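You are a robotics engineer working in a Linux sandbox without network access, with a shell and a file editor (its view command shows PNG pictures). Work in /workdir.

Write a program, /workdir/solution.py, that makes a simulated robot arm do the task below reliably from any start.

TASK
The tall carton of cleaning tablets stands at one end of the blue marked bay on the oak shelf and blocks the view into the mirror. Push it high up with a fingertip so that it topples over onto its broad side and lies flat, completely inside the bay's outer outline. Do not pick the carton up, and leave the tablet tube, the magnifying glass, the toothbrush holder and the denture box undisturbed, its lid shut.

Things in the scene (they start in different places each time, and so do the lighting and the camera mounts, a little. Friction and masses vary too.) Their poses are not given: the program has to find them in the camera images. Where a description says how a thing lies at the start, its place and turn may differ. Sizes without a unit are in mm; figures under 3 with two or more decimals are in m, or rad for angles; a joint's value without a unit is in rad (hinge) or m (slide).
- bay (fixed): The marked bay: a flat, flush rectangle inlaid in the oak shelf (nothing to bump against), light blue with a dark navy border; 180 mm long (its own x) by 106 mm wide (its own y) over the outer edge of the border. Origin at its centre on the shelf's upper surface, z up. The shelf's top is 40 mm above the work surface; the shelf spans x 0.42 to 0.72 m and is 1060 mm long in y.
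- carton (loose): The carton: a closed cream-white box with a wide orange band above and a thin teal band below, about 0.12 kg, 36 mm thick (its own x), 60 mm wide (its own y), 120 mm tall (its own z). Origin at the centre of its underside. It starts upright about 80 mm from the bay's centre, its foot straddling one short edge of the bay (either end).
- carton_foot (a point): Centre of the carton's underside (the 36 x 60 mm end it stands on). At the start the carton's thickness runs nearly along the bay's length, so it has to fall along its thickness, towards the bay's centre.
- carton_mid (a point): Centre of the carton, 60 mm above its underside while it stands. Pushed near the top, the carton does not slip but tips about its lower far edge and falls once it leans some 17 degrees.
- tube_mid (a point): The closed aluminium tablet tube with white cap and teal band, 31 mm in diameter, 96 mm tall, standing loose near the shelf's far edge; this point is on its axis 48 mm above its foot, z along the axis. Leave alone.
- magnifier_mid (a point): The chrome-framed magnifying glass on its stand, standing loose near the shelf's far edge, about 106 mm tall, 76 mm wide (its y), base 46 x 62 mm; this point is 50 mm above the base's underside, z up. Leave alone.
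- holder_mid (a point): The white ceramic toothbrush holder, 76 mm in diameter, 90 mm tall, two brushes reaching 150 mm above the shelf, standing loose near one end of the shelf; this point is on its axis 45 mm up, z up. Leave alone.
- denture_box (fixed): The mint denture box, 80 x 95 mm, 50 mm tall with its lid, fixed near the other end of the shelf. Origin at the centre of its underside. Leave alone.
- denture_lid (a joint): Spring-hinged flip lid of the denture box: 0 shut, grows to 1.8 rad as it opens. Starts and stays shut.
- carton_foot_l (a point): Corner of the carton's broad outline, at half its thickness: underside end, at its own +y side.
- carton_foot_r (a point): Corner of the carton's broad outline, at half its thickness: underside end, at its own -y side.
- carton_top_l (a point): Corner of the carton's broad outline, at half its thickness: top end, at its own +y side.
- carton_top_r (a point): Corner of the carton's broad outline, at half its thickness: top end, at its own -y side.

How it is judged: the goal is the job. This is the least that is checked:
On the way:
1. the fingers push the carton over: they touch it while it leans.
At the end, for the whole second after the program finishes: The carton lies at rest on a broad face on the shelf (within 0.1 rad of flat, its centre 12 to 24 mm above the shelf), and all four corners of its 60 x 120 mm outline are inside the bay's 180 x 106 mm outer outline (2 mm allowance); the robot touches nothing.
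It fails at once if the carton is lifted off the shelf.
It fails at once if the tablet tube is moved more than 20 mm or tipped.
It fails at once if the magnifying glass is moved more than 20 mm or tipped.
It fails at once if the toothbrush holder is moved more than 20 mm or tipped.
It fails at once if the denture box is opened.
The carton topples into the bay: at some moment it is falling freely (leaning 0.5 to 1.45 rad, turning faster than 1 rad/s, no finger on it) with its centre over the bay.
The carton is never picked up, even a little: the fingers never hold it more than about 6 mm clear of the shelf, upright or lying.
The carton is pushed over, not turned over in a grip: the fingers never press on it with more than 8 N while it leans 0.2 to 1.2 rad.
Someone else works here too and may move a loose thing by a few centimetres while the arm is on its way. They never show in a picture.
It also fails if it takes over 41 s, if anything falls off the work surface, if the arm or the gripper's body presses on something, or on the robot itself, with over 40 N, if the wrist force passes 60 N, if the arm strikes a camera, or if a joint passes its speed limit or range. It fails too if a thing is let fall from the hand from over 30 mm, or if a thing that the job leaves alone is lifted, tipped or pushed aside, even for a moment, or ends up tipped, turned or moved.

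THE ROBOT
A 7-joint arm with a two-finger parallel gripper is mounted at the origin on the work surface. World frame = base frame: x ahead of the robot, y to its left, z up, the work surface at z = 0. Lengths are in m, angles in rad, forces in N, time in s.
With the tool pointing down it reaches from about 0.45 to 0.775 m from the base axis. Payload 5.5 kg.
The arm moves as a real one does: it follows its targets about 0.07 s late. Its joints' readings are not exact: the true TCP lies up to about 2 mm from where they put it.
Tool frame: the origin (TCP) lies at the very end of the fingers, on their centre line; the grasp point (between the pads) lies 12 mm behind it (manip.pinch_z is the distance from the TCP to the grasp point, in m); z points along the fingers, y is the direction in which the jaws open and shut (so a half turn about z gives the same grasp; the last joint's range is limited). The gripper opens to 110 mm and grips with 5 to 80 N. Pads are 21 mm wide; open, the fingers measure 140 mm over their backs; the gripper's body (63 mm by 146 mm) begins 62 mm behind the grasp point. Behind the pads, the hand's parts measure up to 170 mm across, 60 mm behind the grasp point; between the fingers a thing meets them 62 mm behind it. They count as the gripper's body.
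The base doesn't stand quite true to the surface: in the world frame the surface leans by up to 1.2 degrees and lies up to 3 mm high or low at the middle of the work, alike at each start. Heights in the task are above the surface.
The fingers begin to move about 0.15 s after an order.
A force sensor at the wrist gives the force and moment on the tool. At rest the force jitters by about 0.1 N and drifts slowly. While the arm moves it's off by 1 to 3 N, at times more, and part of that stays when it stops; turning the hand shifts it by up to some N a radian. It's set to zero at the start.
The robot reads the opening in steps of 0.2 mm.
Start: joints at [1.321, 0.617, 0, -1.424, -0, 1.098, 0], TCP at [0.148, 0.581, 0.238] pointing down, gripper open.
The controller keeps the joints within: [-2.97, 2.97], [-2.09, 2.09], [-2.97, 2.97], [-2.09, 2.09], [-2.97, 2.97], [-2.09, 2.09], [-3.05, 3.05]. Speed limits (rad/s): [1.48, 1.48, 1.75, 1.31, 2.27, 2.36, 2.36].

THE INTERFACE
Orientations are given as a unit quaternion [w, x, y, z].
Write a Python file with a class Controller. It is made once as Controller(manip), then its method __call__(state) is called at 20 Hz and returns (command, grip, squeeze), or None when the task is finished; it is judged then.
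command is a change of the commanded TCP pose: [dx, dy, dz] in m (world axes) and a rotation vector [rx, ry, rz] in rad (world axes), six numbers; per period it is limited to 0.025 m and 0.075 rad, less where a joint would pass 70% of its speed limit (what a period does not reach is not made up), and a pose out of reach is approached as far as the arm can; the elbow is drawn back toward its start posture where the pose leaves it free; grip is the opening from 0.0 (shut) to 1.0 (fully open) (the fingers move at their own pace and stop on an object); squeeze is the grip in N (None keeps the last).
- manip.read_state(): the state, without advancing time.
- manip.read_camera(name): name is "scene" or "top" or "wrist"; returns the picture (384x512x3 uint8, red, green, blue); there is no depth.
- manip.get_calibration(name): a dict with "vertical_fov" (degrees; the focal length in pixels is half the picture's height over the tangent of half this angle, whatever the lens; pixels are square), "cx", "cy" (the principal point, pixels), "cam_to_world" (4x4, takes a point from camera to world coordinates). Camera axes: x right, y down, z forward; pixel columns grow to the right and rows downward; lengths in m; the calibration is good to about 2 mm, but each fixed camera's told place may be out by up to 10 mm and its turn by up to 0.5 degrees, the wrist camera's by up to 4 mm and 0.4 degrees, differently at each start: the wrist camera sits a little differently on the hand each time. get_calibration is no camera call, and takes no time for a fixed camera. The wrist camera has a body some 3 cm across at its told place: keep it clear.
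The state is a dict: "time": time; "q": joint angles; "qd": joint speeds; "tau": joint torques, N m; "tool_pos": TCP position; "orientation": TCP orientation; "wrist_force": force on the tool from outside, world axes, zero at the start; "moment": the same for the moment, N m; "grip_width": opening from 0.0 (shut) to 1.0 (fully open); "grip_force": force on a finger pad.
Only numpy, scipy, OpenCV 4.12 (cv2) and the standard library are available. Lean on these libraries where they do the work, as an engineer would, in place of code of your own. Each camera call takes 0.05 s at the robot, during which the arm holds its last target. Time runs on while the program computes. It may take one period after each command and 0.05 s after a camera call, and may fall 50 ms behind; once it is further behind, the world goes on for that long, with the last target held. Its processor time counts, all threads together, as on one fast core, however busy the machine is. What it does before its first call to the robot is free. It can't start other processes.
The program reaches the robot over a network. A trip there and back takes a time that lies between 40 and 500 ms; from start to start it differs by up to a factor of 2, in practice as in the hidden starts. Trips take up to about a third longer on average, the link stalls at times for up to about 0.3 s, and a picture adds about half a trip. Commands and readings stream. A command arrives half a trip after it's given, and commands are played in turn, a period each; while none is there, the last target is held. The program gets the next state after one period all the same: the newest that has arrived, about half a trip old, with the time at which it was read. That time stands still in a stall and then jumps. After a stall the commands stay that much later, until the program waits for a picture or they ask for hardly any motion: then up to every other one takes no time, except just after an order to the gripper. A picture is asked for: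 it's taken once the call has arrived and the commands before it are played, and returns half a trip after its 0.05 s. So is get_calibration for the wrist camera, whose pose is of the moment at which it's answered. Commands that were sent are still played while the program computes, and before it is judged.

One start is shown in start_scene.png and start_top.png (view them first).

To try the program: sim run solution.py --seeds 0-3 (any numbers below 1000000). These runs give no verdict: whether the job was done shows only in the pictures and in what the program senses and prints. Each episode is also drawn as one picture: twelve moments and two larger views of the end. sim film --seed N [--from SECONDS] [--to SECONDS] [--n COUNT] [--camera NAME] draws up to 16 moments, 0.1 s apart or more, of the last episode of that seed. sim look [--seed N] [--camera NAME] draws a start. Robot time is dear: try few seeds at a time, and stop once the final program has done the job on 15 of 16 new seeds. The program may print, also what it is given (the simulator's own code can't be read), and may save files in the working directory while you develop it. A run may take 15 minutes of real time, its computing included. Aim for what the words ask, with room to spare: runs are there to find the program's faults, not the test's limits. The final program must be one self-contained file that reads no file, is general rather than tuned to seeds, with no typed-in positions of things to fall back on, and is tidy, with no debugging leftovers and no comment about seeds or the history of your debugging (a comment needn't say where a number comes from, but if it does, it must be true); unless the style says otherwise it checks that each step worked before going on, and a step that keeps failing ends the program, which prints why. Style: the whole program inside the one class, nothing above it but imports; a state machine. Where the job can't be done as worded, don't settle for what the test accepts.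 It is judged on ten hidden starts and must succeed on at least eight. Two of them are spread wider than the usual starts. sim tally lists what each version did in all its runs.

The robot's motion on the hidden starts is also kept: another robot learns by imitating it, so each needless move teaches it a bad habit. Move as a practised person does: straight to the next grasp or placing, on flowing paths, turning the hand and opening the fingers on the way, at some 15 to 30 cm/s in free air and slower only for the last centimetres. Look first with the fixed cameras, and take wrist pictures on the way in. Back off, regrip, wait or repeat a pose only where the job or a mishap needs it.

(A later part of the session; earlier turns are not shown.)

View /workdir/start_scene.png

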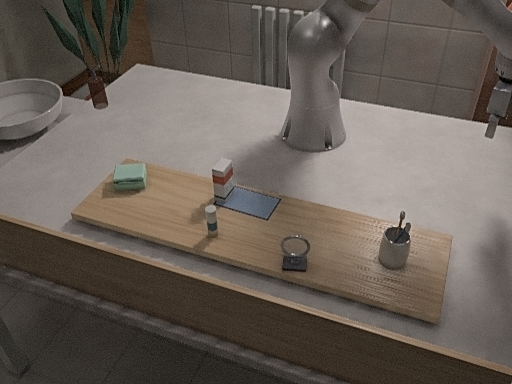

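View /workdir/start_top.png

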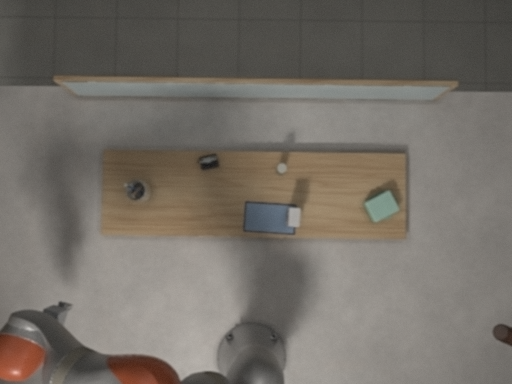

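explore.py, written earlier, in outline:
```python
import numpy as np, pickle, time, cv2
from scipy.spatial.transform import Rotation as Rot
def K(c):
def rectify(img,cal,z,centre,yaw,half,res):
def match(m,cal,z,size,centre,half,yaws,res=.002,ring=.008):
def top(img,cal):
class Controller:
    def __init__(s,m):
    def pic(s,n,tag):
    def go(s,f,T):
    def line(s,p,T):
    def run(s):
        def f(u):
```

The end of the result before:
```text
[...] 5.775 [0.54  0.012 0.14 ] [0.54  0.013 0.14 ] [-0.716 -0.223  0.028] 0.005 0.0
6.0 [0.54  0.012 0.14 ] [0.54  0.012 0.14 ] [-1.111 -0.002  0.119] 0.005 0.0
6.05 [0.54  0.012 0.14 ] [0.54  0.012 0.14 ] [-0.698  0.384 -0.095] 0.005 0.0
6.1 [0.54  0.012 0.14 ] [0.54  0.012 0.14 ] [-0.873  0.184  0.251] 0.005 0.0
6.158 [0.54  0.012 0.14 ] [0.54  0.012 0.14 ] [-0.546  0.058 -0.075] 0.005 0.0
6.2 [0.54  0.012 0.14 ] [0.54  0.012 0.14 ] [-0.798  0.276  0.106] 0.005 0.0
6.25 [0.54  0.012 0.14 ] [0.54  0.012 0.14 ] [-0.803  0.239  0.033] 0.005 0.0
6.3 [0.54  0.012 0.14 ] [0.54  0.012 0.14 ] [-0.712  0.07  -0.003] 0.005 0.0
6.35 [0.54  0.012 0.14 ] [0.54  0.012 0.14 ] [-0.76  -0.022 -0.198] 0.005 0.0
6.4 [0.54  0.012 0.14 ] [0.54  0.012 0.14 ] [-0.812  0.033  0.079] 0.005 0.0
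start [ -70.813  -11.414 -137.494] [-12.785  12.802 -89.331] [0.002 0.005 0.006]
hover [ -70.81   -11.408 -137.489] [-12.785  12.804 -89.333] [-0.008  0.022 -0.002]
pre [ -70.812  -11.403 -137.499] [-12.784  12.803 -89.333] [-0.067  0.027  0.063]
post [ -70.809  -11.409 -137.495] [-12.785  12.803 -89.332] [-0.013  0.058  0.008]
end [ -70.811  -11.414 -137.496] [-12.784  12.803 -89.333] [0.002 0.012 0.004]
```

```bash
cd /workdir; python3 -c "
import pickle,glob,cv2,numpy as np
rows=[]
for f in ['0.594_-0.081','0.552_-0.042','0.622_-0.013','0.493_-0.254']:
    d=pickle.load(open(f'data/e_{f}.pkl','rb'))
    a=[p['img'][100:330,50:480,::-1] for p in d['pics'] if p['name']=='scene']
    rows.append(np.hstack([a[0],a[1],np.clip(cv2.absdiff(a[0],a[1])*3.,0,255).astype('uint8'),np.clip(cv2.absdiff(a[0],a[2])*3.,0,255).astype('uint8')]))
cv2.imwrite('m.png',np.vstack(rows))"
```

View /workdir/m.png

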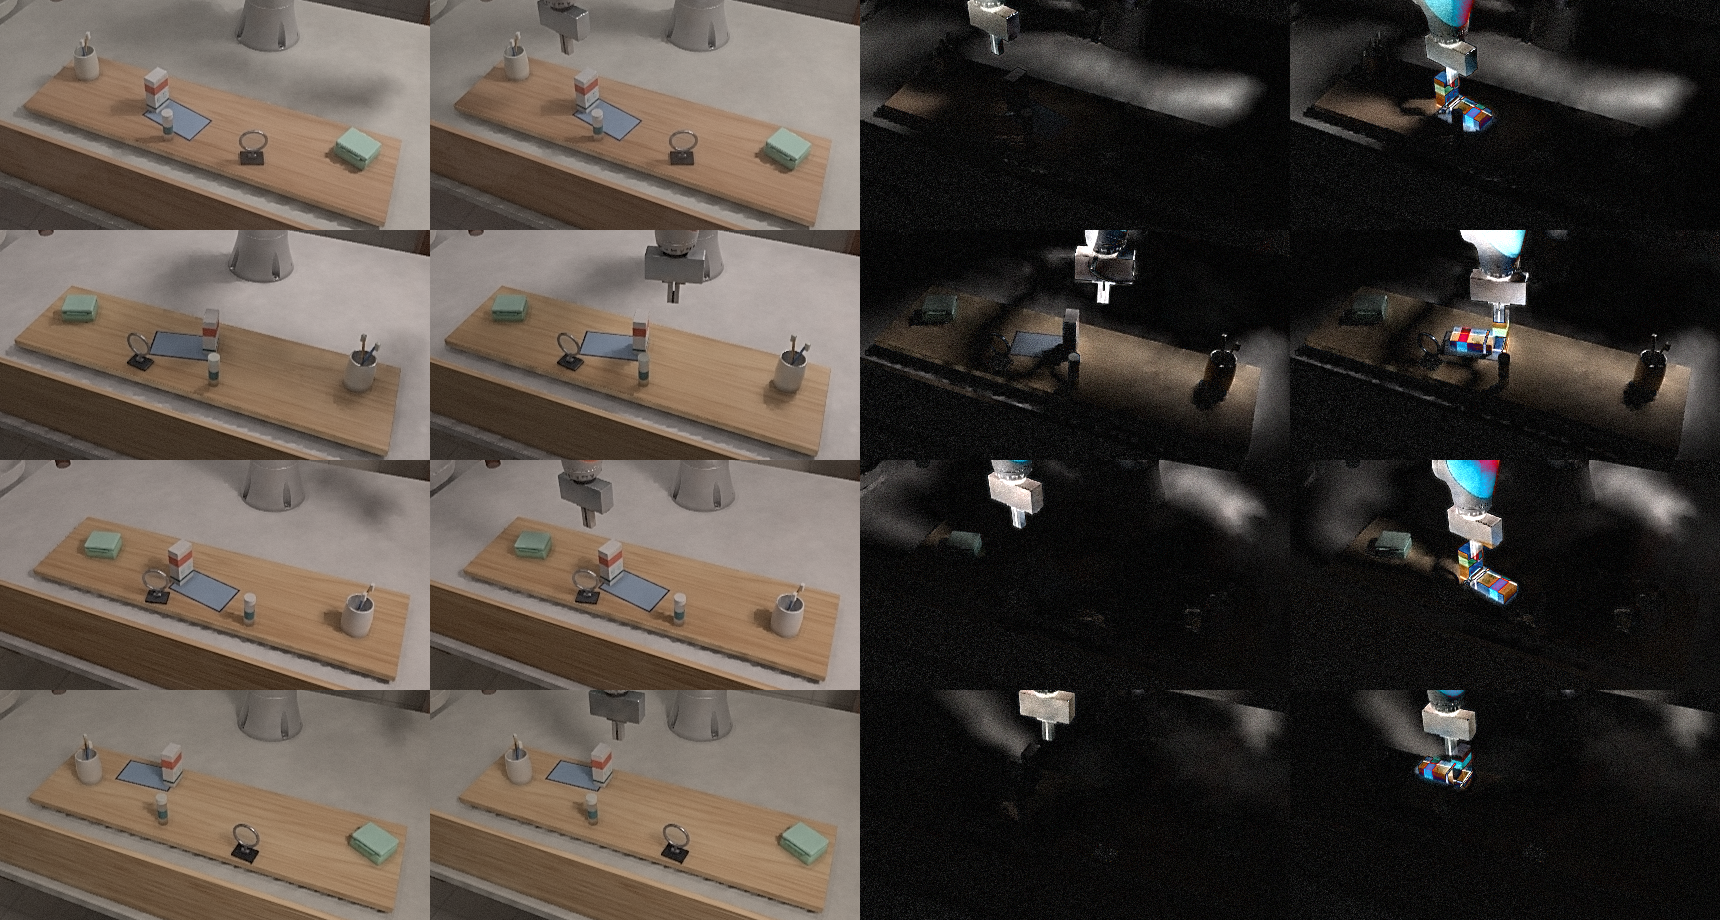

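```bash
cd /workdir; cat > t3.py <<'E'
from explore import *
rows=[]
for f in ['0.594_-0.081','0.552_-0.042','0.622_-0.013','0.493_-0.254']:
    d=pickle.load(open(f'data/e_{f}.pkl','rb')); b,y,c=d['top']
    p=[p for p in d['pics'] if p['name']=='wrist' and p['tag']=='end'][0]
    a,_=rectify(p['img'],p['cal'],.04,b,y,(.125,.075),.0005)
    e,_=rectify(p['img'],p['cal'],.076,b,y,(.125,.075),.0005)
    h=[p for p in d['pics'] if p['name']=='wrist' and p['tag']=='hover'][0]
    L=np.log(h['img'].astype(np.float32)+4)
    rg=np.repeat(np.clip(300*(L[...,0]-L[...,1])+30,0,255)[...,None],3,2).astype('uint8')
    br=np.repeat(np.clip(200*(L[...,2]-L[...,0])+128,0,255)[...,None],3,2).astype('uint8')
    rows.append(np.hstack([a,e,rg[40:341],br[40:341]])[...,::-1])
cv2.imwrite('m.png',np.vstack(rows))
E
python3 t3.py
```

View /workdir/m.png

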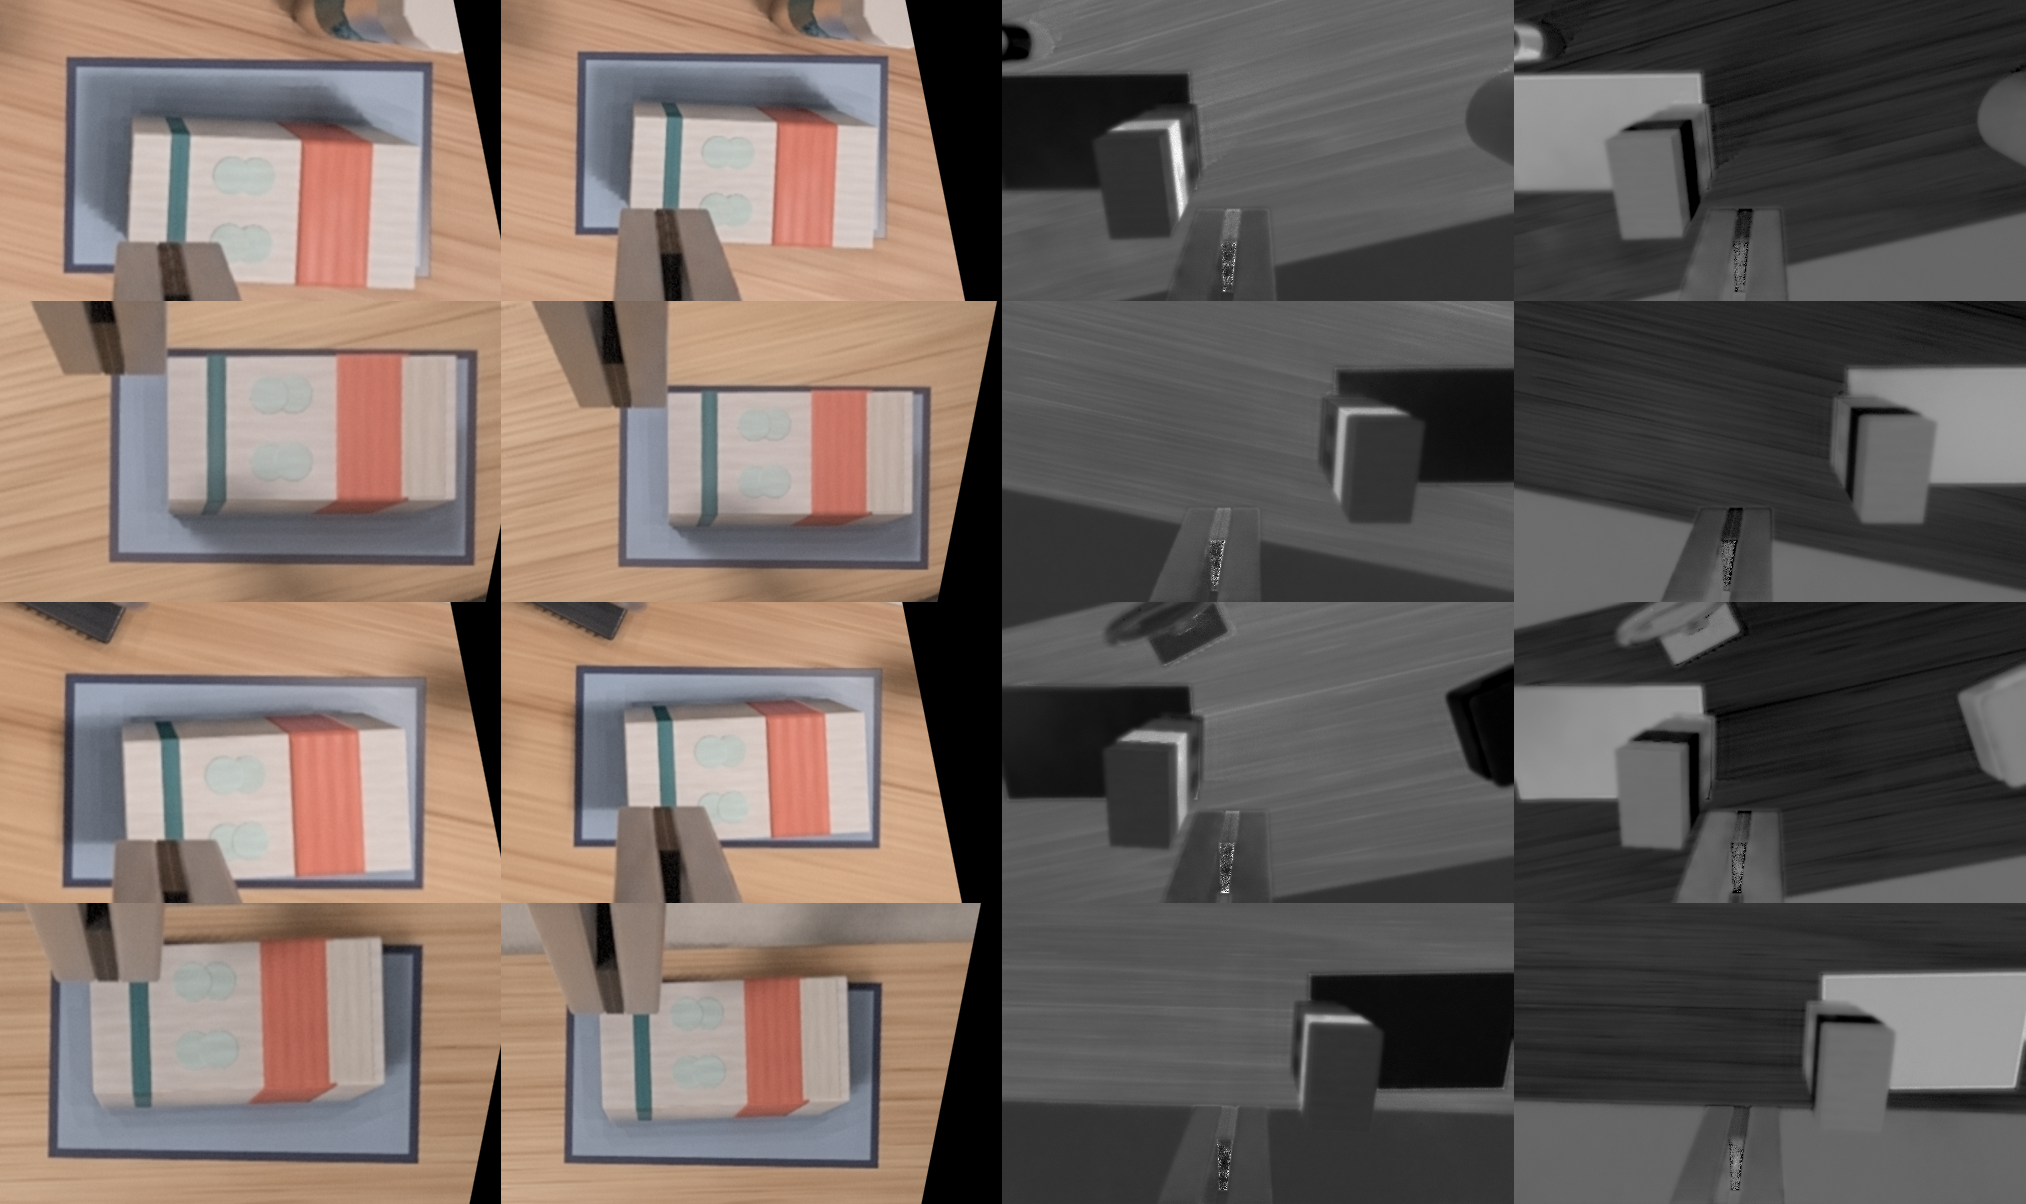

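```bash
cd /workdir; cat > solution.py <<'E'
import itertools

import cv2
import numpy as np
from scipy.optimize import least_squares
from scipy.spatial.transform import Rotation


class Controller:
    """Topples the carton into the bay with a fingertip.

    The usual run of states is  survey -> inspect -> push -> inspect -> finished.
    If the carton would fall, or has fallen, in the wrong place, it is slid along
    the shelf:  inspect -> straddle -> pinch -> slide -> release -> withdraw -> inspect.

    Each state queues a motion and names the next state, which is entered once the
    motion has been sent. Lengths are in m and heights are above the shelf. A pose
    is (x, y, yaw); the yaw of the bay and of the carton is the direction of the fall.
    """

    # Scene
    SHELF_X = (0.42, 0.72)
    SHELF_LENGTH = 1.06
    SHELF_Z = 0.040
    BAY = np.array([0.180, 0.106])
    THICK, WIDE, TALL = 0.036, 0.060, 0.120
    BAND = (0.070, 0.098)          # heights of the orange band's edges
    START_OFFSET = 0.080           # from the bay's centre to the standing carton
    TUBE = (0.031, 0.096)          # diameter, height
    HOLDER = (0.076, 0.090)
    BRUSHES = (0.090, 0.150)
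    LENS = (0.076, 0.106)
    LENS_BASE = (0.046, 0.062, 0.010)
    DENTURE_BOX = (0.080, 0.095, 0.050)

    # Hand
    MAX_OPENING = 0.110
    FINGER_THICK, FINGER_WIDE = 0.016, 0.021
    BODY = (0.063, 0.170)
    BODY_ABOVE_TIP = 0.074

    # Motion
    PERIOD = 0.05
    TRAVEL_SPEED, NEAR_SPEED, CONTACT_SPEED, TURN_SPEED = 0.28, 0.16, 0.07, 1.1
    MID_RADIUS = 0.48              # the way in keeps about this far from the base
    VIEW_BACK, VIEW_HEIGHT = 0.055, 0.180
    PUSH_LEAN = 0.45               # the finger follows the carton up to this lean
    STRADDLE_GAP = 0.012
    SQUEEZE = 8.0

    # Room left between the carton and the bay's outline or another thing
    GOOD_ROOM, LEAST_ROOM = 0.006, 0.001

    TIME_LIMIT = 39.0
    MAX_TRIES = {"survey": 3, "inspect": 3, "push": 3, "straddle": 3}

    def __init__(self, manip):
        self.manip = manip
        state = manip.read_state()
        tool = self._tool_to_world(state)
        self.camera_to_tool = np.linalg.inv(tool) @ manip.get_calibration("wrist")["cam_to_world"]
        self.wrist_lens = manip.get_calibration("wrist")
        self.target = np.r_[state["tool_pos"], np.arctan2(-tool[1, 0], -tool[0, 0])]
        self.opening = self.MAX_OPENING
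        self.queue = []
        self.state = "survey"
        self.deadline = 0.0
        self.tries = dict.fromkeys(self.MAX_TRIES, 0)
        self.shelf = np.array([self.SHELF_Z, 0.0, 0.0])    # height at the bay, two tilts
        self.pivot = np.zeros(3)
        self.bay = self.carton = self.goal = self.things = self.brushes = None
        self.lying = False

    def __call__(self, state):
        if state["time"] > self.TIME_LIMIT and self.state != "finished":
            self.state = self._stop("out of time")
        if not self.queue and self.state != "finished":
            following = getattr(self, "_" + self.state)(state)
            if following != self.state:
                self.deadline = state["time"] + len(self.queue) * self.PERIOD + 3.0
            self.state = following
        if self.state == "finished":
            return None
        step = np.zeros(4)
        if self.queue:
            step = self.queue.pop(0) - self.target
            self.target = self.target + step
        return np.r_[step[:3], 0.0, 0.0, step[3]], self.opening / self.MAX_OPENING, self.SQUEEZE

    # ------------------------------------------------------------------ states

    def _survey(self, state):
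        """Find everything from above, then go to the viewpoint behind the carton."""
        if not self._find_all(self.manip.read_camera("top"), self.manip.get_calibration("top")):
            return self._retry("survey", "the top camera does not show the bay and the carton")
        if self._best_place()[1] < 0.0:
            return self._stop("a thing that must be left alone stands in the bay "
                              "and leaves the carton no room to fall")
        self.opening = 0.0
        start, end = self.target, self._viewpoint()
        middle = (start[:2] + end[:2]) / 2
        bow = np.r_[middle * max(0.0, self.MID_RADIUS / np.linalg.norm(middle) - 1), 0.0, 0.0]
        self._move([(start + u * (end - start) + 4 * u * (1 - u) * bow, self.TRAVEL_SPEED)
                    for u in np.linspace(0.1, 1, 10)], ramp=0.6)
        return "inspect"

    def _inspect(self, state):
        """Measure the carton and the bay with the wrist camera and choose what to do."""
        picture = self.manip.read_camera("wrist")
        state = self.manip.read_state()
        if not self._arrived(state):
            return self._wait(state, "the arm did not reach the viewpoint")
        if not self._measure(picture, state):
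            self._hold(0.3)
            return self._retry("inspect", "the wrist camera does not show the carton at rest by the bay")
        self.tries["inspect"] = 0

        room = self._room(self.carton[None])[0]
        margin = self._margin(self.carton[None])[0]
        if self.lying and margin >= self.LEAST_ROOM:
            print(f"Done: the carton lies flat, {1000 * margin:.0f} mm inside the bay's outline.")
            return "finished"
        if not self.lying and room >= self.GOOD_ROOM:
            return self._push(state)
        self.goal, best_room = self._best_place()
        if best_room < self.LEAST_ROOM:
            return self._stop("the things that must be left alone leave the carton no room in the bay")
        if not self.lying and room >= max(self.LEAST_ROOM, best_room - 0.002):
            return self._push(state)
        return self._straddle(state)

    def _push(self, state):
        """Come down behind the carton and push it near its top until it falls."""
        if not self._may_try("push"):
            return self._stop("the carton does not topple")
        stroke = self._choose_stroke()
        if stroke is None:
            return self._stop("there is no room for the finger behind the carton")
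        back, side, height = stroke
        lean = self.PUSH_LEAN
        reach = self.THICK / 2 - self.THICK / np.cos(lean) + height * np.tan(lean) - self.FINGER_THICK
        yaw = self._hand_yaw(self.carton[2] + np.pi / 2)
        over, behind, through = (np.r_[self._world(self.carton, point), yaw] for point in (
            (-back, side, self.TALL + 0.025), (-back, side, height), (reach, side, height)))
        self.opening = 0.0
        self._move([(over, self.NEAR_SPEED), (behind, self.NEAR_SPEED), (through, self.CONTACT_SPEED)])
        self._hold(0.25)
        self.carton, self.lying = self._landing(self.carton), True
        return "inspect"

    def _straddle(self, state):
        """Lower the open fingers on either side of the carton."""
        if not self._may_try("straddle"):
            return self._stop("the carton cannot be slid into place")
        if min(self._hand_room(pose) for pose in np.linspace(self.carton, self.goal, 4)) < 0.002:
            return self._stop("there is no room for the hand to slide the carton into place")
        print("The carton is out of line with the free part of the bay: sliding it along the shelf.")
        self.opening = self._pinched_size() + 2 * self.STRADDLE_GAP
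        top = self.THICK if self.lying else self.TALL
        over, down = self._pinch_pose(self.carton, top + 0.03), self._pinch_pose(self.carton)
        over[2] = max(over[2], self.shelf[0] + self.LENS[1] + 0.02)
        self._move([(over, self.CONTACT_SPEED), (down, self.NEAR_SPEED)])
        return "pinch"

    def _pinch(self, state):
        if not self._arrived(state):
            return self._wait(state, "the fingers did not get down beside the carton")
        self.opening = self._pinched_size() - 0.008
        return "slide"

    def _slide(self, state):
        """Slide the carton, which stays on the shelf, to its place."""
        if state["grip_force"] < self.SQUEEZE / 2:
            if state["time"] < self.deadline:
                return "slide"
            print("The fingers did not meet the carton.")
            return self._release(state)
        goal = self._pinch_pose(self.goal)
        goal[2] -= 0.0003
        self._move([(goal, self.CONTACT_SPEED)])
        self.carton = self.goal
        return "release"

    def _release(self, state):
        if not self._arrived(state):
            return self._wait(state, "the carton does not slide")
        self.opening = self._pinched_size() + 2 * self.STRADDLE_GAP
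        return "withdraw"

    def _withdraw(self, state):
        """Rise clear of the carton and return to a viewpoint."""
        if state["grip_width"] * self.MAX_OPENING < self.opening - 0.008:
            return self._wait(state, "the fingers do not open")
        clear = np.r_[self.target[:2], self.shelf[0] + self.TALL + 0.03, self.target[3]]
        self._move([(clear, self.NEAR_SPEED)] + ([] if self.lying else [(self._viewpoint(), self.NEAR_SPEED)]))
        return "inspect"

    def _may_try(self, step):
        self.tries[step] += 1
        return self.tries[step] <= self.MAX_TRIES[step]

    def _retry(self, step, reason):
        return step if self._may_try(step) else self._stop(reason)

    def _wait(self, state, reason):
        return self.state if state["time"] < self.deadline else self._stop(reason)

    @staticmethod
    def _stop(reason):
        print(f"Stopped, job not done: {reason}.")
        return "finished"

    # ------------------------------------------------------------------ motion

    def _move(self, legs, ramp=0.35):
        """Queue a path of (x, y, z, hand yaw) waypoints and speeds, with rounded corners and ends."""
        points = np.array([self.target] + [point for point, _ in legs])
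        steps = np.diff(points, axis=0)
        durations = np.maximum(np.linalg.norm(steps[:, :3], axis=1) / [speed for _, speed in legs],
                               np.abs(steps[:, 3]) / self.TURN_SPEED)
        knots = np.r_[0.0, np.cumsum(durations)]
        window = np.hanning(round(ramp / self.PERIOD) + 2)[1:-1]
        times = self.PERIOD * np.arange(2 - len(window), np.ceil(knots[-1] / self.PERIOD) + len(window))
        self.queue = list(np.column_stack([
            np.convolve(np.interp(times, knots, axis), window / window.sum(), "valid") for axis in points.T]))

    def _hold(self, seconds):
        self.queue += [self.queue[-1] if self.queue else self.target] * round(seconds / self.PERIOD)

    def _arrived(self, state):
        return np.linalg.norm(state["tool_pos"] - self.target[:3]) < 0.002

    def _hand_yaw(self, yaw):
        """Of the two equivalent turns of the hand, the one with its camera away from the base."""
        return (yaw + np.pi / 2) % np.pi - np.pi / 2

    def _viewpoint(self):
        return np.r_[self._world(self.carton, (-self.VIEW_BACK, 0.0, self.VIEW_HEIGHT)),
                     self._hand_yaw(self.carton[2] + np.pi / 2)]

    def _pinched_size(self):
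        return self.WIDE if self.lying else self.THICK

    def _pinch_height(self):
        return 0.022 if self.lying else 0.060

    def _pinch_pose(self, pose, height=None):
        yaw = self._hand_yaw(self.carton[2] + (0.0 if self.lying else np.pi / 2)) + pose[2] - self.carton[2]
        return np.r_[self._world(pose, (0.0, 0.0, height or self._pinch_height())), yaw]

    # ---------------------------------------------------------------- geometry

    @staticmethod
    def _place(pose, points):
        """Points given in a pose's own frame, in the frame that the pose is given in."""
        points = np.array(points, float)
        c, s = np.cos(pose[2]), np.sin(pose[2])
        points[..., :2] = points[..., :2] @ np.array([[c, s], [-s, c]]) + pose[:2]
        return points

    @staticmethod
    def _relative(poses, points):
        """Points as (x, y) in the own frame of each pose: one row for each pose."""
        dx, dy = (points[..., i] - poses[:, i, None] for i in (0, 1))
        c, s = np.cos(poses[:, 2, None]), np.sin(poses[:, 2, None])
        return np.stack([c * dx + s * dy, c * dy - s * dx], axis=-1)

    def _world(self, pose, points, shelf=None):
        """World coordinates of points given in the frame of a pose on the (slightly leaning) shelf."""
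        height, *tilt = self.shelf if shelf is None else shelf
        lean = cv2.Rodrigues(np.r_[tilt, 0.0])[0]
        return (self._place(pose, points) - self.pivot) @ lean.T + self.pivot + [0.0, 0.0, height]

    @staticmethod
    def _corners(size):
        return np.array([[-1, -1], [1, -1], [1, 1], [-1, 1]]) * np.asarray(size[:2]) / 2

    @staticmethod
    def _tool_to_world(state):
        tool = np.eye(4)
        tool[:3, :3] = Rotation.from_quat(state["orientation"], scalar_first=True).as_matrix()
        tool[:3, 3] = state["tool_pos"]
        return tool

    # ---------------------------------------------------------------- planning

    def _landing(self, poses):
        """Where a standing carton comes to lie when it tips about its lower far edge."""
        yaw = poses[..., 2]
        return poses + (self.THICK + self.TALL) / 2 * np.stack([np.cos(yaw), np.sin(yaw), 0 * yaw], axis=-1)

    def _gap(self, poses, centre, size, above=0.0, things=None):
        """Distance from a rectangle at each pose to the nearest thing that reaches above a height."""
        things = self._place(self.bay, self.things if things is None else things)
        things = things[things[:, 2] > above]
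        outside = np.abs(self._relative(poses, things) - centre) - np.asarray(size) / 2
        distance = np.linalg.norm(np.maximum(outside, 0), axis=-1) + np.minimum(outside.max(axis=-1), 0)
        return distance.min(axis=1, initial=1.0)

    def _margin(self, poses):
        """How far inside the bay's outline the carton lies, or will lie, for each pose."""
        flat = poses if self.lying else self._landing(poses)
        x, y = self._relative(self.bay[None], flat)[0].T
        c, s = np.abs(np.cos(flat[:, 2] - self.bay[2])), np.abs(np.sin(flat[:, 2] - self.bay[2]))
        return np.minimum((self.BAY[0] - c * self.TALL - s * self.WIDE) / 2 - np.abs(x),
                          (self.BAY[1] - s * self.TALL - c * self.WIDE) / 2 - np.abs(y))

    def _room(self, poses):
        """The lesser of that margin and the gap between other things and the space the carton needs."""
        if self.lying:
            return np.minimum(self._margin(poses), self._gap(poses, (0, 0), (self.TALL, self.WIDE)))
        sweep = np.hypot(self.TALL, self.THICK)
        return np.minimum(self._margin(poses),
                          self._gap(poses, (sweep / 2, 0), (self.THICK + sweep, self.WIDE)))

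    def _best_place(self):
        """The pose of the carton with the most room, and that room; of good poses, the nearest."""
        grid = np.array(list(itertools.product(
            np.linspace(-0.027, 0.027, 10), np.linspace(-0.022, 0.022, 23), np.linspace(-0.2, 0.2, 5))))
        poses = self._place(self.bay, grid) + [0.0, 0.0, self.bay[2]]
        if not self.lying:
            poses = 2 * poses - self._landing(poses)
        room = self._room(poses)
        effort = np.linalg.norm((poses - self.carton) * [1, 1, 0.1], axis=1)
        best = np.argmax(np.minimum(room, 0.018) - 0.05 * effort)
        return poses[best], room[best]

    def _choose_stroke(self):
        """Start of the push as (distance behind the carton's centre, side offset, height), clear of things."""
        best, best_gap = None, -1.0
        for side, height, gap in itertools.product((0.0, -0.01, 0.01), (0.104, 0.111), (0.014, 0.007)):
            length = gap + 2 * self.FINGER_THICK
            finger = (-(self.THICK + length) / 2, side), (length, self.FINGER_WIDE), height - 0.005
            if self._gap(self.carton[None], *finger)[0] < 0.002:
                continue
            nearest = self._gap(self.carton[None], *finger, np.vstack([self.things, self.brushes]))[0]
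            if min(nearest, 0.008) > best_gap:
                best, best_gap = (self.THICK / 2 + gap + self.FINGER_THICK, side, height), min(nearest, 0.008)
        return best

    def _hand_room(self, pose):
        """Gap between other things and the hand as it straddles the carton at a pose."""
        span = self._pinched_size() + 2 * (self.STRADDLE_GAP + self.FINGER_THICK)
        hand = np.array([[*pose[:2], pose[2] + (0.0 if self.lying else np.pi / 2)]])
        things, tip = np.vstack([self.things, self.brushes]), self._pinch_height() - 0.005
        return min(self._gap(hand, (0, 0), (self.FINGER_WIDE, span), tip, things)[0],
                   self._gap(hand, (0, 0), self.BODY, tip + self.BODY_ABOVE_TIP, things)[0])

    # -------------------------------------------------------------- top camera

    @staticmethod
    def _projection(lens, camera_to_world, shape):
        focal = shape[0] / 2 / np.tan(np.radians(lens["vertical_fov"]) / 2)
        matrix = np.array([[focal, 0, lens["cx"]], [0, focal, lens["cy"]], [0, 0, 1]])
        return matrix @ np.linalg.inv(camera_to_world)[:3]

    @staticmethod
    def _project(camera, points):
        pixels = points @ camera[:, :3].T + camera[:, 3]
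        return pixels[..., :2] / pixels[..., 2:]

    def _rectify(self, image, camera, pose, height, half, step):
        """The image as seen on a level plane, on a grid centred on and aligned with a pose."""
        count = np.round(np.asarray(half) / step).astype(int)
        origin, along, across = self._world(pose, [[*(-count * step + offset), height]
                                                   for offset in ((0, 0), (step, 0), (0, step))])
        grid = np.vstack([np.column_stack([along - origin, across - origin, origin]), [0, 0, 1]])
        return cv2.warpPerspective(image, camera @ grid, tuple(2 * count + 1),
                                   flags=cv2.INTER_LINEAR | cv2.WARP_INVERSE_MAP)

    def _match(self, image, camera, size, height, guess, half, turns=(0.0,), step=0.002):
        """Best (score, pose) near a guess of a disc (one size) or rectangle (two) brighter than its rim."""
        rim = 0.010
        count = np.round((np.resize(size, 2) / 2 + rim) / step).astype(int)
        x, y = np.meshgrid(*(np.arange(-n, n + 1) * step for n in count))
        outside = (np.hypot(x, y) - size / 2 if np.isscalar(size)
                   else np.maximum(np.abs(x) - size[0] / 2, np.abs(y) - size[1] / 2))
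        inner = np.clip(0.5 - outside / step, 0, 1)
        outer = (1 - inner) * (outside < rim)
        template = (inner / inner.sum() - outer / outer.sum()).astype(np.float32)
        found = []
        for turn in turns:
            pose = guess + [0.0, 0.0, turn]
            view = self._rectify(image, camera, pose, height, np.asarray(half) + count * step, step)
            scores = cv2.matchTemplate(view, template, cv2.TM_CCORR)
            _, score, _, place = cv2.minMaxLoc(scores)
            offset = (np.array(place) - np.array(scores.shape[::-1]) // 2) * step
            found.append((score, np.r_[self._place(pose, offset), pose[2]]))
        return max(found, key=lambda item: item[0])

    def _locate(self, image, camera, size, height, turns=(0.0,)):
        """Search the whole shelf for a shape, coarsely and then finely."""
        centre = np.array([np.mean(self.SHELF_X), 0.0, np.pi / 2])
        pose = self._match(image, camera, size, height, centre, (self.SHELF_LENGTH / 2, 0.17), turns, 0.005)[1]
        turns = np.linspace(-0.6, 0.6, 9) * (turns[1] - turns[0]) if len(turns) > 1 else turns
        return self._match(image, camera, size, height, pose, (0.008, 0.008), turns, 0.001)

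    def _find_all(self, picture, calibration):
        """Find the bay, the carton and the outlines of the other things (kept in the bay's frame)."""
        camera = self._projection(calibration, calibration["cam_to_world"], picture.shape)
        colour = np.log(picture.astype(np.float32) + 4)
        bare = self._rectify(colour, camera, np.array([self.SHELF_X[0] - 0.1, 0, 0]), -self.SHELF_Z,
                             (0.05, 0.45), 0.01)
        red, green, blue = cv2.split(colour - np.median(bare, axis=(0, 1)))
        mint = np.clip((green - (red + blue) / 2 - 0.06) / 0.08, 0, 1)
        bluish = np.clip((blue - red + 0.3) / 0.55, 0, 1) ** 2 * (1 - mint)
        grey = np.clip(1.3 - np.abs(blue - red) / 0.2, 0, 1) * (1 - mint)
        light = (red + green + blue) / 3

        def erase(pose, size, height):
            box = [[*corner, z] for corner in self._corners(np.resize(size, 2) + 0.006) for z in (0, height)]
            hull = cv2.convexHull(self._project(camera, self._world(pose, box)).round().astype(np.int32))
            cv2.fillConvexPoly(grey, hull, 0.0)

        score, bay = self._locate(bluish, camera, self.BAY, 0.0, np.linspace(-0.6, 0.6, 13))
        ends = []
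        for end in (bay, bay - [0.0, 0.0, np.pi]):
            guess = np.r_[self._place(end, (-self.START_OFFSET, 0.0)), end[2]]
            ends.append((*self._match(grey + light, camera, (self.THICK, self.WIDE), self.TALL, guess,
                                      (0.025, 0.025), np.linspace(-0.15, 0.15, 7)), end))
        carton_score, self.carton, self.bay = max(ends, key=lambda item: item[0])
        if score < 0.2 or carton_score < 0.3:
            return False
        erase(self.carton, (self.THICK, self.WIDE), self.TALL)

        half_turn = np.linspace(0, np.pi, 12, endpoint=False)
        _, box = self._locate(mint, camera, self.DENTURE_BOX[:2], self.DENTURE_BOX[2], half_turn)
        erase(box, self.DENTURE_BOX[:2], self.DENTURE_BOX[2])
        _, holder = self._locate(grey, camera, self.HOLDER[0], 0.7 * self.HOLDER[1])
        erase(holder, self.HOLDER[0], self.HOLDER[1])
        _, tube = self._locate(grey + light, camera, *self.TUBE)
        erase(tube, self.TUBE[0], self.TUBE[1])
        _, lens = self._locate(grey - light, camera, self.LENS_BASE[:2], self.LENS_BASE[2], half_turn)

        def circle(diameter, height):
            angle = np.linspace(0, 2 * np.pi, 32, endpoint=False)
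            return np.column_stack([diameter / 2 * np.cos(angle), diameter / 2 * np.sin(angle),
                                    np.full(32, height)])

        def rectangle(size):
            corners = np.column_stack([self._corners(size), np.full(4, size[2])])
            return np.linspace(corners, np.roll(corners, 1, axis=0), 10, endpoint=False).reshape(-1, 3)

        def in_bay_frame(*outlines):
            points = np.vstack([self._place(pose, outline) for pose, outline in outlines])
            return np.column_stack([self._relative(self.bay[None], points)[0], points[:, 2]])

        arch = circle(self.LENS[0], 0.0)[:17]
        frame = np.vstack([np.column_stack([np.full(17, x), arch[:, 0],
                                            arch[:, 1] + self.LENS[1] - self.LENS[0] / 2]) for x in (-0.005, 0.005)])
        self.things = in_bay_frame((box, rectangle(self.DENTURE_BOX)), (holder, circle(*self.HOLDER)),
                                   (tube, circle(*self.TUBE)), (lens, rectangle(self.LENS_BASE)), (lens, frame))
        self.brushes = in_bay_frame((holder, circle(*self.BRUSHES)))
        self.pivot = np.r_[self.bay[:2], 0.0]
        return True

    # ------------------------------------------------------------ wrist camera

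    def _measure(self, picture, state):
        """Fit the carton, standing or lying, the bay and the shelf's plane to a wrist picture."""
        tool = self._tool_to_world(state)
        eye = tool @ self.camera_to_tool
        camera = self._projection(self.wrist_lens, eye, picture.shape)
        red, green, blue = cv2.split(np.log(cv2.GaussianBlur(picture, (0, 0), 0.8).astype(np.float32) + 8))
        colour = cv2.merge([blue - red, red - green, (red + green + blue) / 8])
        visible = self._past_hand(camera, tool, state["grip_width"] * self.MAX_OPENING, picture.shape)

        count, _, stats, centres = cv2.connectedComponentsWithStats(
            ((red - green > 0.48) & (red > np.log(60)) & (visible > 0)).astype(np.uint8))
        if count < 2:
            return False
        band = centres[1 + np.argmax(stats[1:, cv2.CC_STAT_AREA])]

        for turn, lying in itertools.product((0.0, -0.3, 0.3), (self.lying, not self.lying)):
            pose = self._pose_from_band(camera, eye[:3, 3], band, self.carton + [0.0, 0.0, turn], lying)
            fit, quality = self._fit(colour, visible, camera, eye[:3, 3], pose, lying)
            if quality > 0.6:
                self.carton, self.bay, self.shelf = fit.reshape(3, 3)
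                self.lying = lying
                return True
        return False

    def _past_hand(self, camera, tool, opening, shape):
        """Mask of the wrist picture without the fingers and the gripper's body."""
        mask = np.ones(shape[:2], np.uint8)
        inner, back = opening / 2, -self.BODY_ABOVE_TIP
        boxes = [((-self.FINGER_WIDE / 2, self.FINGER_WIDE / 2),
                  (side * inner, side * (inner + self.FINGER_THICK)), (0.0, back)) for side in (-1, 1)]
        boxes.append(((-self.BODY[0] / 2, 0.0), (-self.BODY[1] / 2, self.BODY[1] / 2), (back,)))
        for box in boxes:
            corners = np.array(list(itertools.product(*box))) @ tool[:3, :3].T + tool[:3, 3]
            cv2.fillConvexPoly(mask, cv2.convexHull(self._project(camera, corners).astype(np.int32)), 0)
        return cv2.erode(mask, np.ones((21, 21), np.uint8))

    def _carton_faces(self, eye, pose, lying):
        """Corners of the carton, and of its band on the faces turned to the camera, in the pose's frame."""
        outline = self._corners((self.THICK, self.WIDE))
        rings = np.array([[[x, y, z] for x, y in outline] for z in (0.0, self.TALL, *self.BAND)])
        if lying:
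            rings = rings[..., ::-1] * [1, 1, -1] + [-self.TALL / 2, 0.0, self.THICK / 2]
        patches = np.array([[rings[2, i - 1], rings[2, i], rings[3, i], rings[3, i - 1]] for i in range(4)])
        centres = self._world(pose, patches.mean(axis=1))
        facing = np.sum((centres - centres.mean(axis=0)) * (eye - centres), axis=1) > 0
        return rings[:2].reshape(8, 3), patches[facing]

    def _pose_from_band(self, camera, eye, band, pose, lying):
        """Shift a pose until the middle of the carton's orange band falls on a given pixel."""
        for _ in range(4):
            patches = self._carton_faces(eye, pose, lying)[1]
            if len(patches) == 0:
                break
            pixels = self._project(camera, self._world(pose, patches))
            areas = [cv2.contourArea(patch.astype(np.float32)) + 1e-6 for patch in pixels]
            middle = np.average(pixels.mean(axis=1), axis=0, weights=areas)
            height = self.shelf[0] + np.average(patches[..., 2].mean(axis=1), weights=areas)
            plane = np.column_stack([camera[:, :2], camera[:, 2] * height + camera[:, 3]])
            seen, expected = cv2.perspectiveTransform(np.array([[band, middle]]), np.linalg.inv(plane))[0]
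            pose = pose + np.r_[seen - expected, 0.0]
        return pose

    def _fit(self, colour, visible, camera, eye, pose, lying):
        """Pull the outlines of the carton and the bay onto the picture's colour edges.

        Returns the carton's pose, the bay's pose and the shelf's plane as nine numbers,
        and the share of the worse-fitting outline that lies on an edge.
        """
        start = np.r_[pose, self.bay, self.shelf]
        spread = np.array([0.03, 0.03, 0.3, 0.02, 0.02, 0.05, 0.005, 0.01, 0.01])
        corners = np.column_stack([self._corners(self.BAY), np.zeros(4)])
        bay_sides = np.stack([corners, np.roll(corners, 1, axis=0)], axis=1)
        fit = start
        for carton_range, bay_range in ((12, 40), (8, 40), (5, 10), (4, 4)):
            corners, patches = self._carton_faces(eye, fit[:3], lying)
            pixels = self._project(camera, self._world(fit[:3], corners, fit[6:])).astype(np.float32)
            hull = cv2.convexHull(pixels, returnPoints=False).ravel()
            carton_sides = np.concatenate([corners[np.column_stack([hull, np.roll(hull, 1)])],
                                           patches[:, :2], patches[:, 2:]])
            past_carton = visible.copy()
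            cv2.fillConvexPoly(past_carton, pixels[hull].astype(np.int32), 0)
            past_carton = cv2.erode(past_carton, np.ones((7, 7), np.uint8))
            edges = (self._find_edges(colour, visible, camera, fit[:3], fit[6:], carton_sides, carton_range),
                     self._find_edges(colour[..., :1], past_carton, camera, fit[3:6], fit[6:], bay_sides, bay_range))

            def misses(p):
                return [np.sum((self._project(camera, self._world(pose, points, p[6:])) - found) * normals, axis=1)
                        for pose, (points, found, normals, _) in zip((p[:3], p[3:6]), edges)]

            fit = least_squares(lambda p: np.concatenate([*misses(p), (p - start) / spread]), fit,
                                loss="soft_l1" if bay_range > 10 else "cauchy", x_scale=spread, max_nfev=8).x
        return fit, min(np.sum(np.abs(miss) < 1.5) / max(edge[3], 30) for miss, edge in zip(misses(fit), edges))

    def _find_edges(self, colour, visible, camera, pose, shelf, sides, reach):
        """Look across model sides for the strongest colour edge within reach (in pixels).

        Returns the model points, the pixels found for them, the sides' normals in the
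        picture and the number of points that were in view.
        """
        ends = self._project(camera, self._world(pose, sides, shelf))
        along = ends[:, 1] - ends[:, 0]
        lengths = np.linalg.norm(along, axis=1)
        counts = np.minimum(lengths / 5, 40).astype(int)
        points = np.vstack([np.linspace(*side, n + 2)[1:-1] for side, n in zip(sides, counts)])
        normals = np.repeat(along[:, ::-1] * [1, -1] / lengths[:, None], counts, axis=0)
        pixels = self._project(camera, self._world(pose, points, shelf))
        offsets = np.arange(-reach - 1, reach + 1.5, 0.5)
        lines = (pixels[:, None] + offsets[:, None] * normals[:, None]).astype(np.float32)
        samples = cv2.remap(colour, lines, None, cv2.INTER_LINEAR, borderMode=cv2.BORDER_REPLICATE)
        samples = samples.reshape(*lines.shape[:2], -1)
        seen = cv2.remap(visible, lines, None, cv2.INTER_NEAREST) > 0
        seen = seen[:, 4:] & seen[:, :-4]
        strength = np.linalg.norm(samples[:, 4:] - samples[:, :-4], axis=2) * seen
        offsets = offsets[2:-2]
        peak = np.argmax(strength * np.exp(-0.5 * (offsets / reach) ** 2), axis=1)
        found = pixels + offsets[peak, None] * normals
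        clear = strength[np.arange(len(peak)), peak] > (0.12 if samples.shape[2] == 1 else 0.03)
        return points[clear], found[clear], normals[clear], np.sum(seen[:, len(offsets) // 2])
E
cat > off.py <<'E'
import pickle,glob,cv2,time,sys,numpy as np
from solution import Controller as C
np.set_printoptions(precision=4,suppress=True,linewidth=200)
class M:
    def __init__(s,st,cal): s.st,s.cal=st,cal
    def read_state(s): return s.st
    def get_calibration(s,n): return s.cal
def draw_top(c,img,cal):
    cam=c._projection(cal,cal['cam_to_world'],img.shape); k=3
    im=cv2.resize(img[...,::-1],None,fx=k,fy=k,interpolation=cv2.INTER_CUBIC)
    P=lambda pose,p:((c._project(cam,c._world(pose,p))+.5)*k-.5).round().astype(np.int32)
    cv2.polylines(im,[P(c.bay,np.c_[c._corners(c.BAY),np.zeros(4)])],True,(0,255,255))
    cv2.polylines(im,[P(c.carton,np.c_[c._corners((.036,.06)),np.full(4,.12)])],True,(0,0,255))
    for p in P(c.bay,c.things): cv2.circle(im,tuple(p),1,(0,255,0))
    return im
def draw_wrist(c,img,st):
    tool=c._tool_to_world(st); eye=tool@c.camera_to_tool; cam=c._projection(c.wrist_lens,eye,img.shape)
    im=img[...,::-1].copy(); P=lambda pose,p:(c._project(cam,c._world(pose,p))*16).round().astype(np.int32)
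    vis=c._past_hand(cam,tool,st['grip_width']*.11,img.shape); im[vis==0]//=2
    cv2.polylines(im,[P(c.bay,np.c_[c._corners(c.BAY),np.zeros(4)])],True,(0,255,255),1,cv2.LINE_AA,4)
    co,pa=c._carton_faces(eye[:3,3],c.carton,c.lying)
    cv2.polylines(im,[cv2.convexHull(P(c.carton,co))]+[P(c.carton,p) for p in pa],True,(0,200,0),1,cv2.LINE_AA,4)
    for z in (0,1):
        for p in P(c.bay,c.things*[1,1,z])//16:
            if abs(p).max()<2000: cv2.circle(im,tuple(p),1,(255,0,255*z))
    return im
def rel(c,p): return np.r_[1e3*c._relative(c.bay[None],p[None])[0,0],np.degrees(p[2]-c.bay[2])].round(1)
if __name__=='__main__':
  rows=[]
  for f in ['0.594_-0.081','0.552_-0.042','0.622_-0.013','0.493_-0.254']:
    d=pickle.load(open(f'data/e_{f}.pkl','rb')); P=d['pics']
    c=C(M(P[0]['state'],P[0]['cal'])); t=time.process_time(); print(c._find_all(P[2]['img'],P[2]['cal']),'top',c.bay,rel(c,c.carton),time.process_time()-t)
    row=[]
    for p in P[3:]:
        if p['name']!='wrist' or p['tag']=='post': continue
        if p['tag']=='end': c.carton=c._landing(c.carton); c.lying=True; print('pred',rel(c,c.carton))
        of=c._fit
        def ff(*a):
            r=C._fit(c,*a); print('   q',r[1]); return r
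        c._fit=ff
        t=time.process_time(); ok=c._measure(p['img'],p['after']); print(p['tag'],ok,c.lying,c.bay,c.shelf,rel(c,c.carton),round(time.process_time()-t,3))
        row.append(draw_wrist(c,p['img'],p['after']))
    rows.append(np.hstack(row))
  cv2.imwrite('m.png',np.vstack(rows))
E
OMP_NUM_THREADS=1 python3 off.py
```

View /workdir/m.png

```text
True top [ 0.5948 -0.0785  1.3258] [-78.   6.   0.] 0.091411299
   q 0.9829059829059829
hover True False [ 0.5846 -0.0792  1.3355] [ 0.042  -0.0148 -0.0061] [-78.9   2.9   1.5] 0.077
   q 0.5726495726495726
   q 0.5157894736842106
   q 0.358974358974359
   q 0.2571428571428571
   q 0.9663865546218487
pre True False [ 0.5847 -0.0793  1.3425] [ 0.0405 -0.0165  0.0011] [-78.3   4.2   2. ] 0.277
pred [-0.4  6.9  2. ]
   q 0.3670886075949367
   q 0.41509433962264153
   q 0.2158273381294964
   q 0.19480519480519481
   q 0.20833333333333334
   q 0.28225806451612906
end False True [ 0.5847 -0.0793  1.3425] [ 0.0405 -0.0165  0.0011] [-0.4  6.9  2. ] 0.392
True top [ 0.5522 -0.0434 -1.3408] [-80.   -0.   -2.9] 0.0821768140000001
   q 0.5746268656716418
   q 0.3064516129032258
   q 0.5597014925373134
   q 0.19834710743801653
   q 0.4728682170542636
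   q 0.22950819672131148
hover False False [ 0.5522 -0.0434 -1.3408] [0.04 0.   0.  ] [-80.   -0.   -2.9] 0.344
   q 0.3770491803278688
   q 0.29375
   q 0.40350877192982454
   q 0.24025974025974026
   q 0.8666666666666667
pre True False [ 0.5607 -0.0617 -1.3297] [ 0.043  -0.0213  0.0035] [-82.9   0.5  -0.5] 0.264
pred [-4.9 -0.2 -0.5]
   q 0.7603305785123967
end True True [ 0.5593 -0.062  -1.3358] [0.0431 0.0188 0.0091] [-2.6 -0.8 -1. ] 0.064
True top [ 0.6229 -0.0107  1.3708] [-77.8   1.8  -5.7] 0.09948411899999998
   q 0.9278350515463918
hover True False [ 0.6064 -0.0115  1.3649] [ 0.0361 -0.0249  0.0036] [-81.4   1.7  -3.6] 0.065
   q 0.9454545454545454
pre True False [ 0.6066 -0.0114  1.3692] [ 0.0367 -0.0222  0.0022] [-80.3   2.2  -3.1] 0.053
pred [-2.4 -2.  -3.1]
   q 0.6484375
end True True [ 0.6053 -0.0147  1.3595] [ 0.0336  0.1187 -0.0013] [10.7  5.5 -5. ] 0.063
True top [ 0.494  -0.256  -1.5408] [-87.9  -2.4   2.9] 0.078457695
   q 0.2647058823529412
   q 0.26229508196721313
   q 0.4383561643835616
   q 0.17647058823529413
   q 0.15037593984962405
   q 0.13445378151260504
hover False False [ 0.494  -0.256  -1.5408] [0.04 0.   0.  ] [-87.9  -2.4   2.9] 0.328
   q 0.34574468085106386
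   q 0.2468354430379747
   q 0.34972677595628415
   q 0.1751412429378531
   q 0.18674698795180722
   q 0.16083916083916083
pre False False [ 0.494  -0.256  -1.5408] [0.04 0.   0.  ] [-87.9  -2.4   2.9] 0.327
pred [-10.    1.5   2.9]
   q 0.8835616438356164
end True True [ 0.4929 -0.2466 -1.5207] [0.0455 0.0286 0.0041] [-7.6 -3.3 -3.2] 0.064
```

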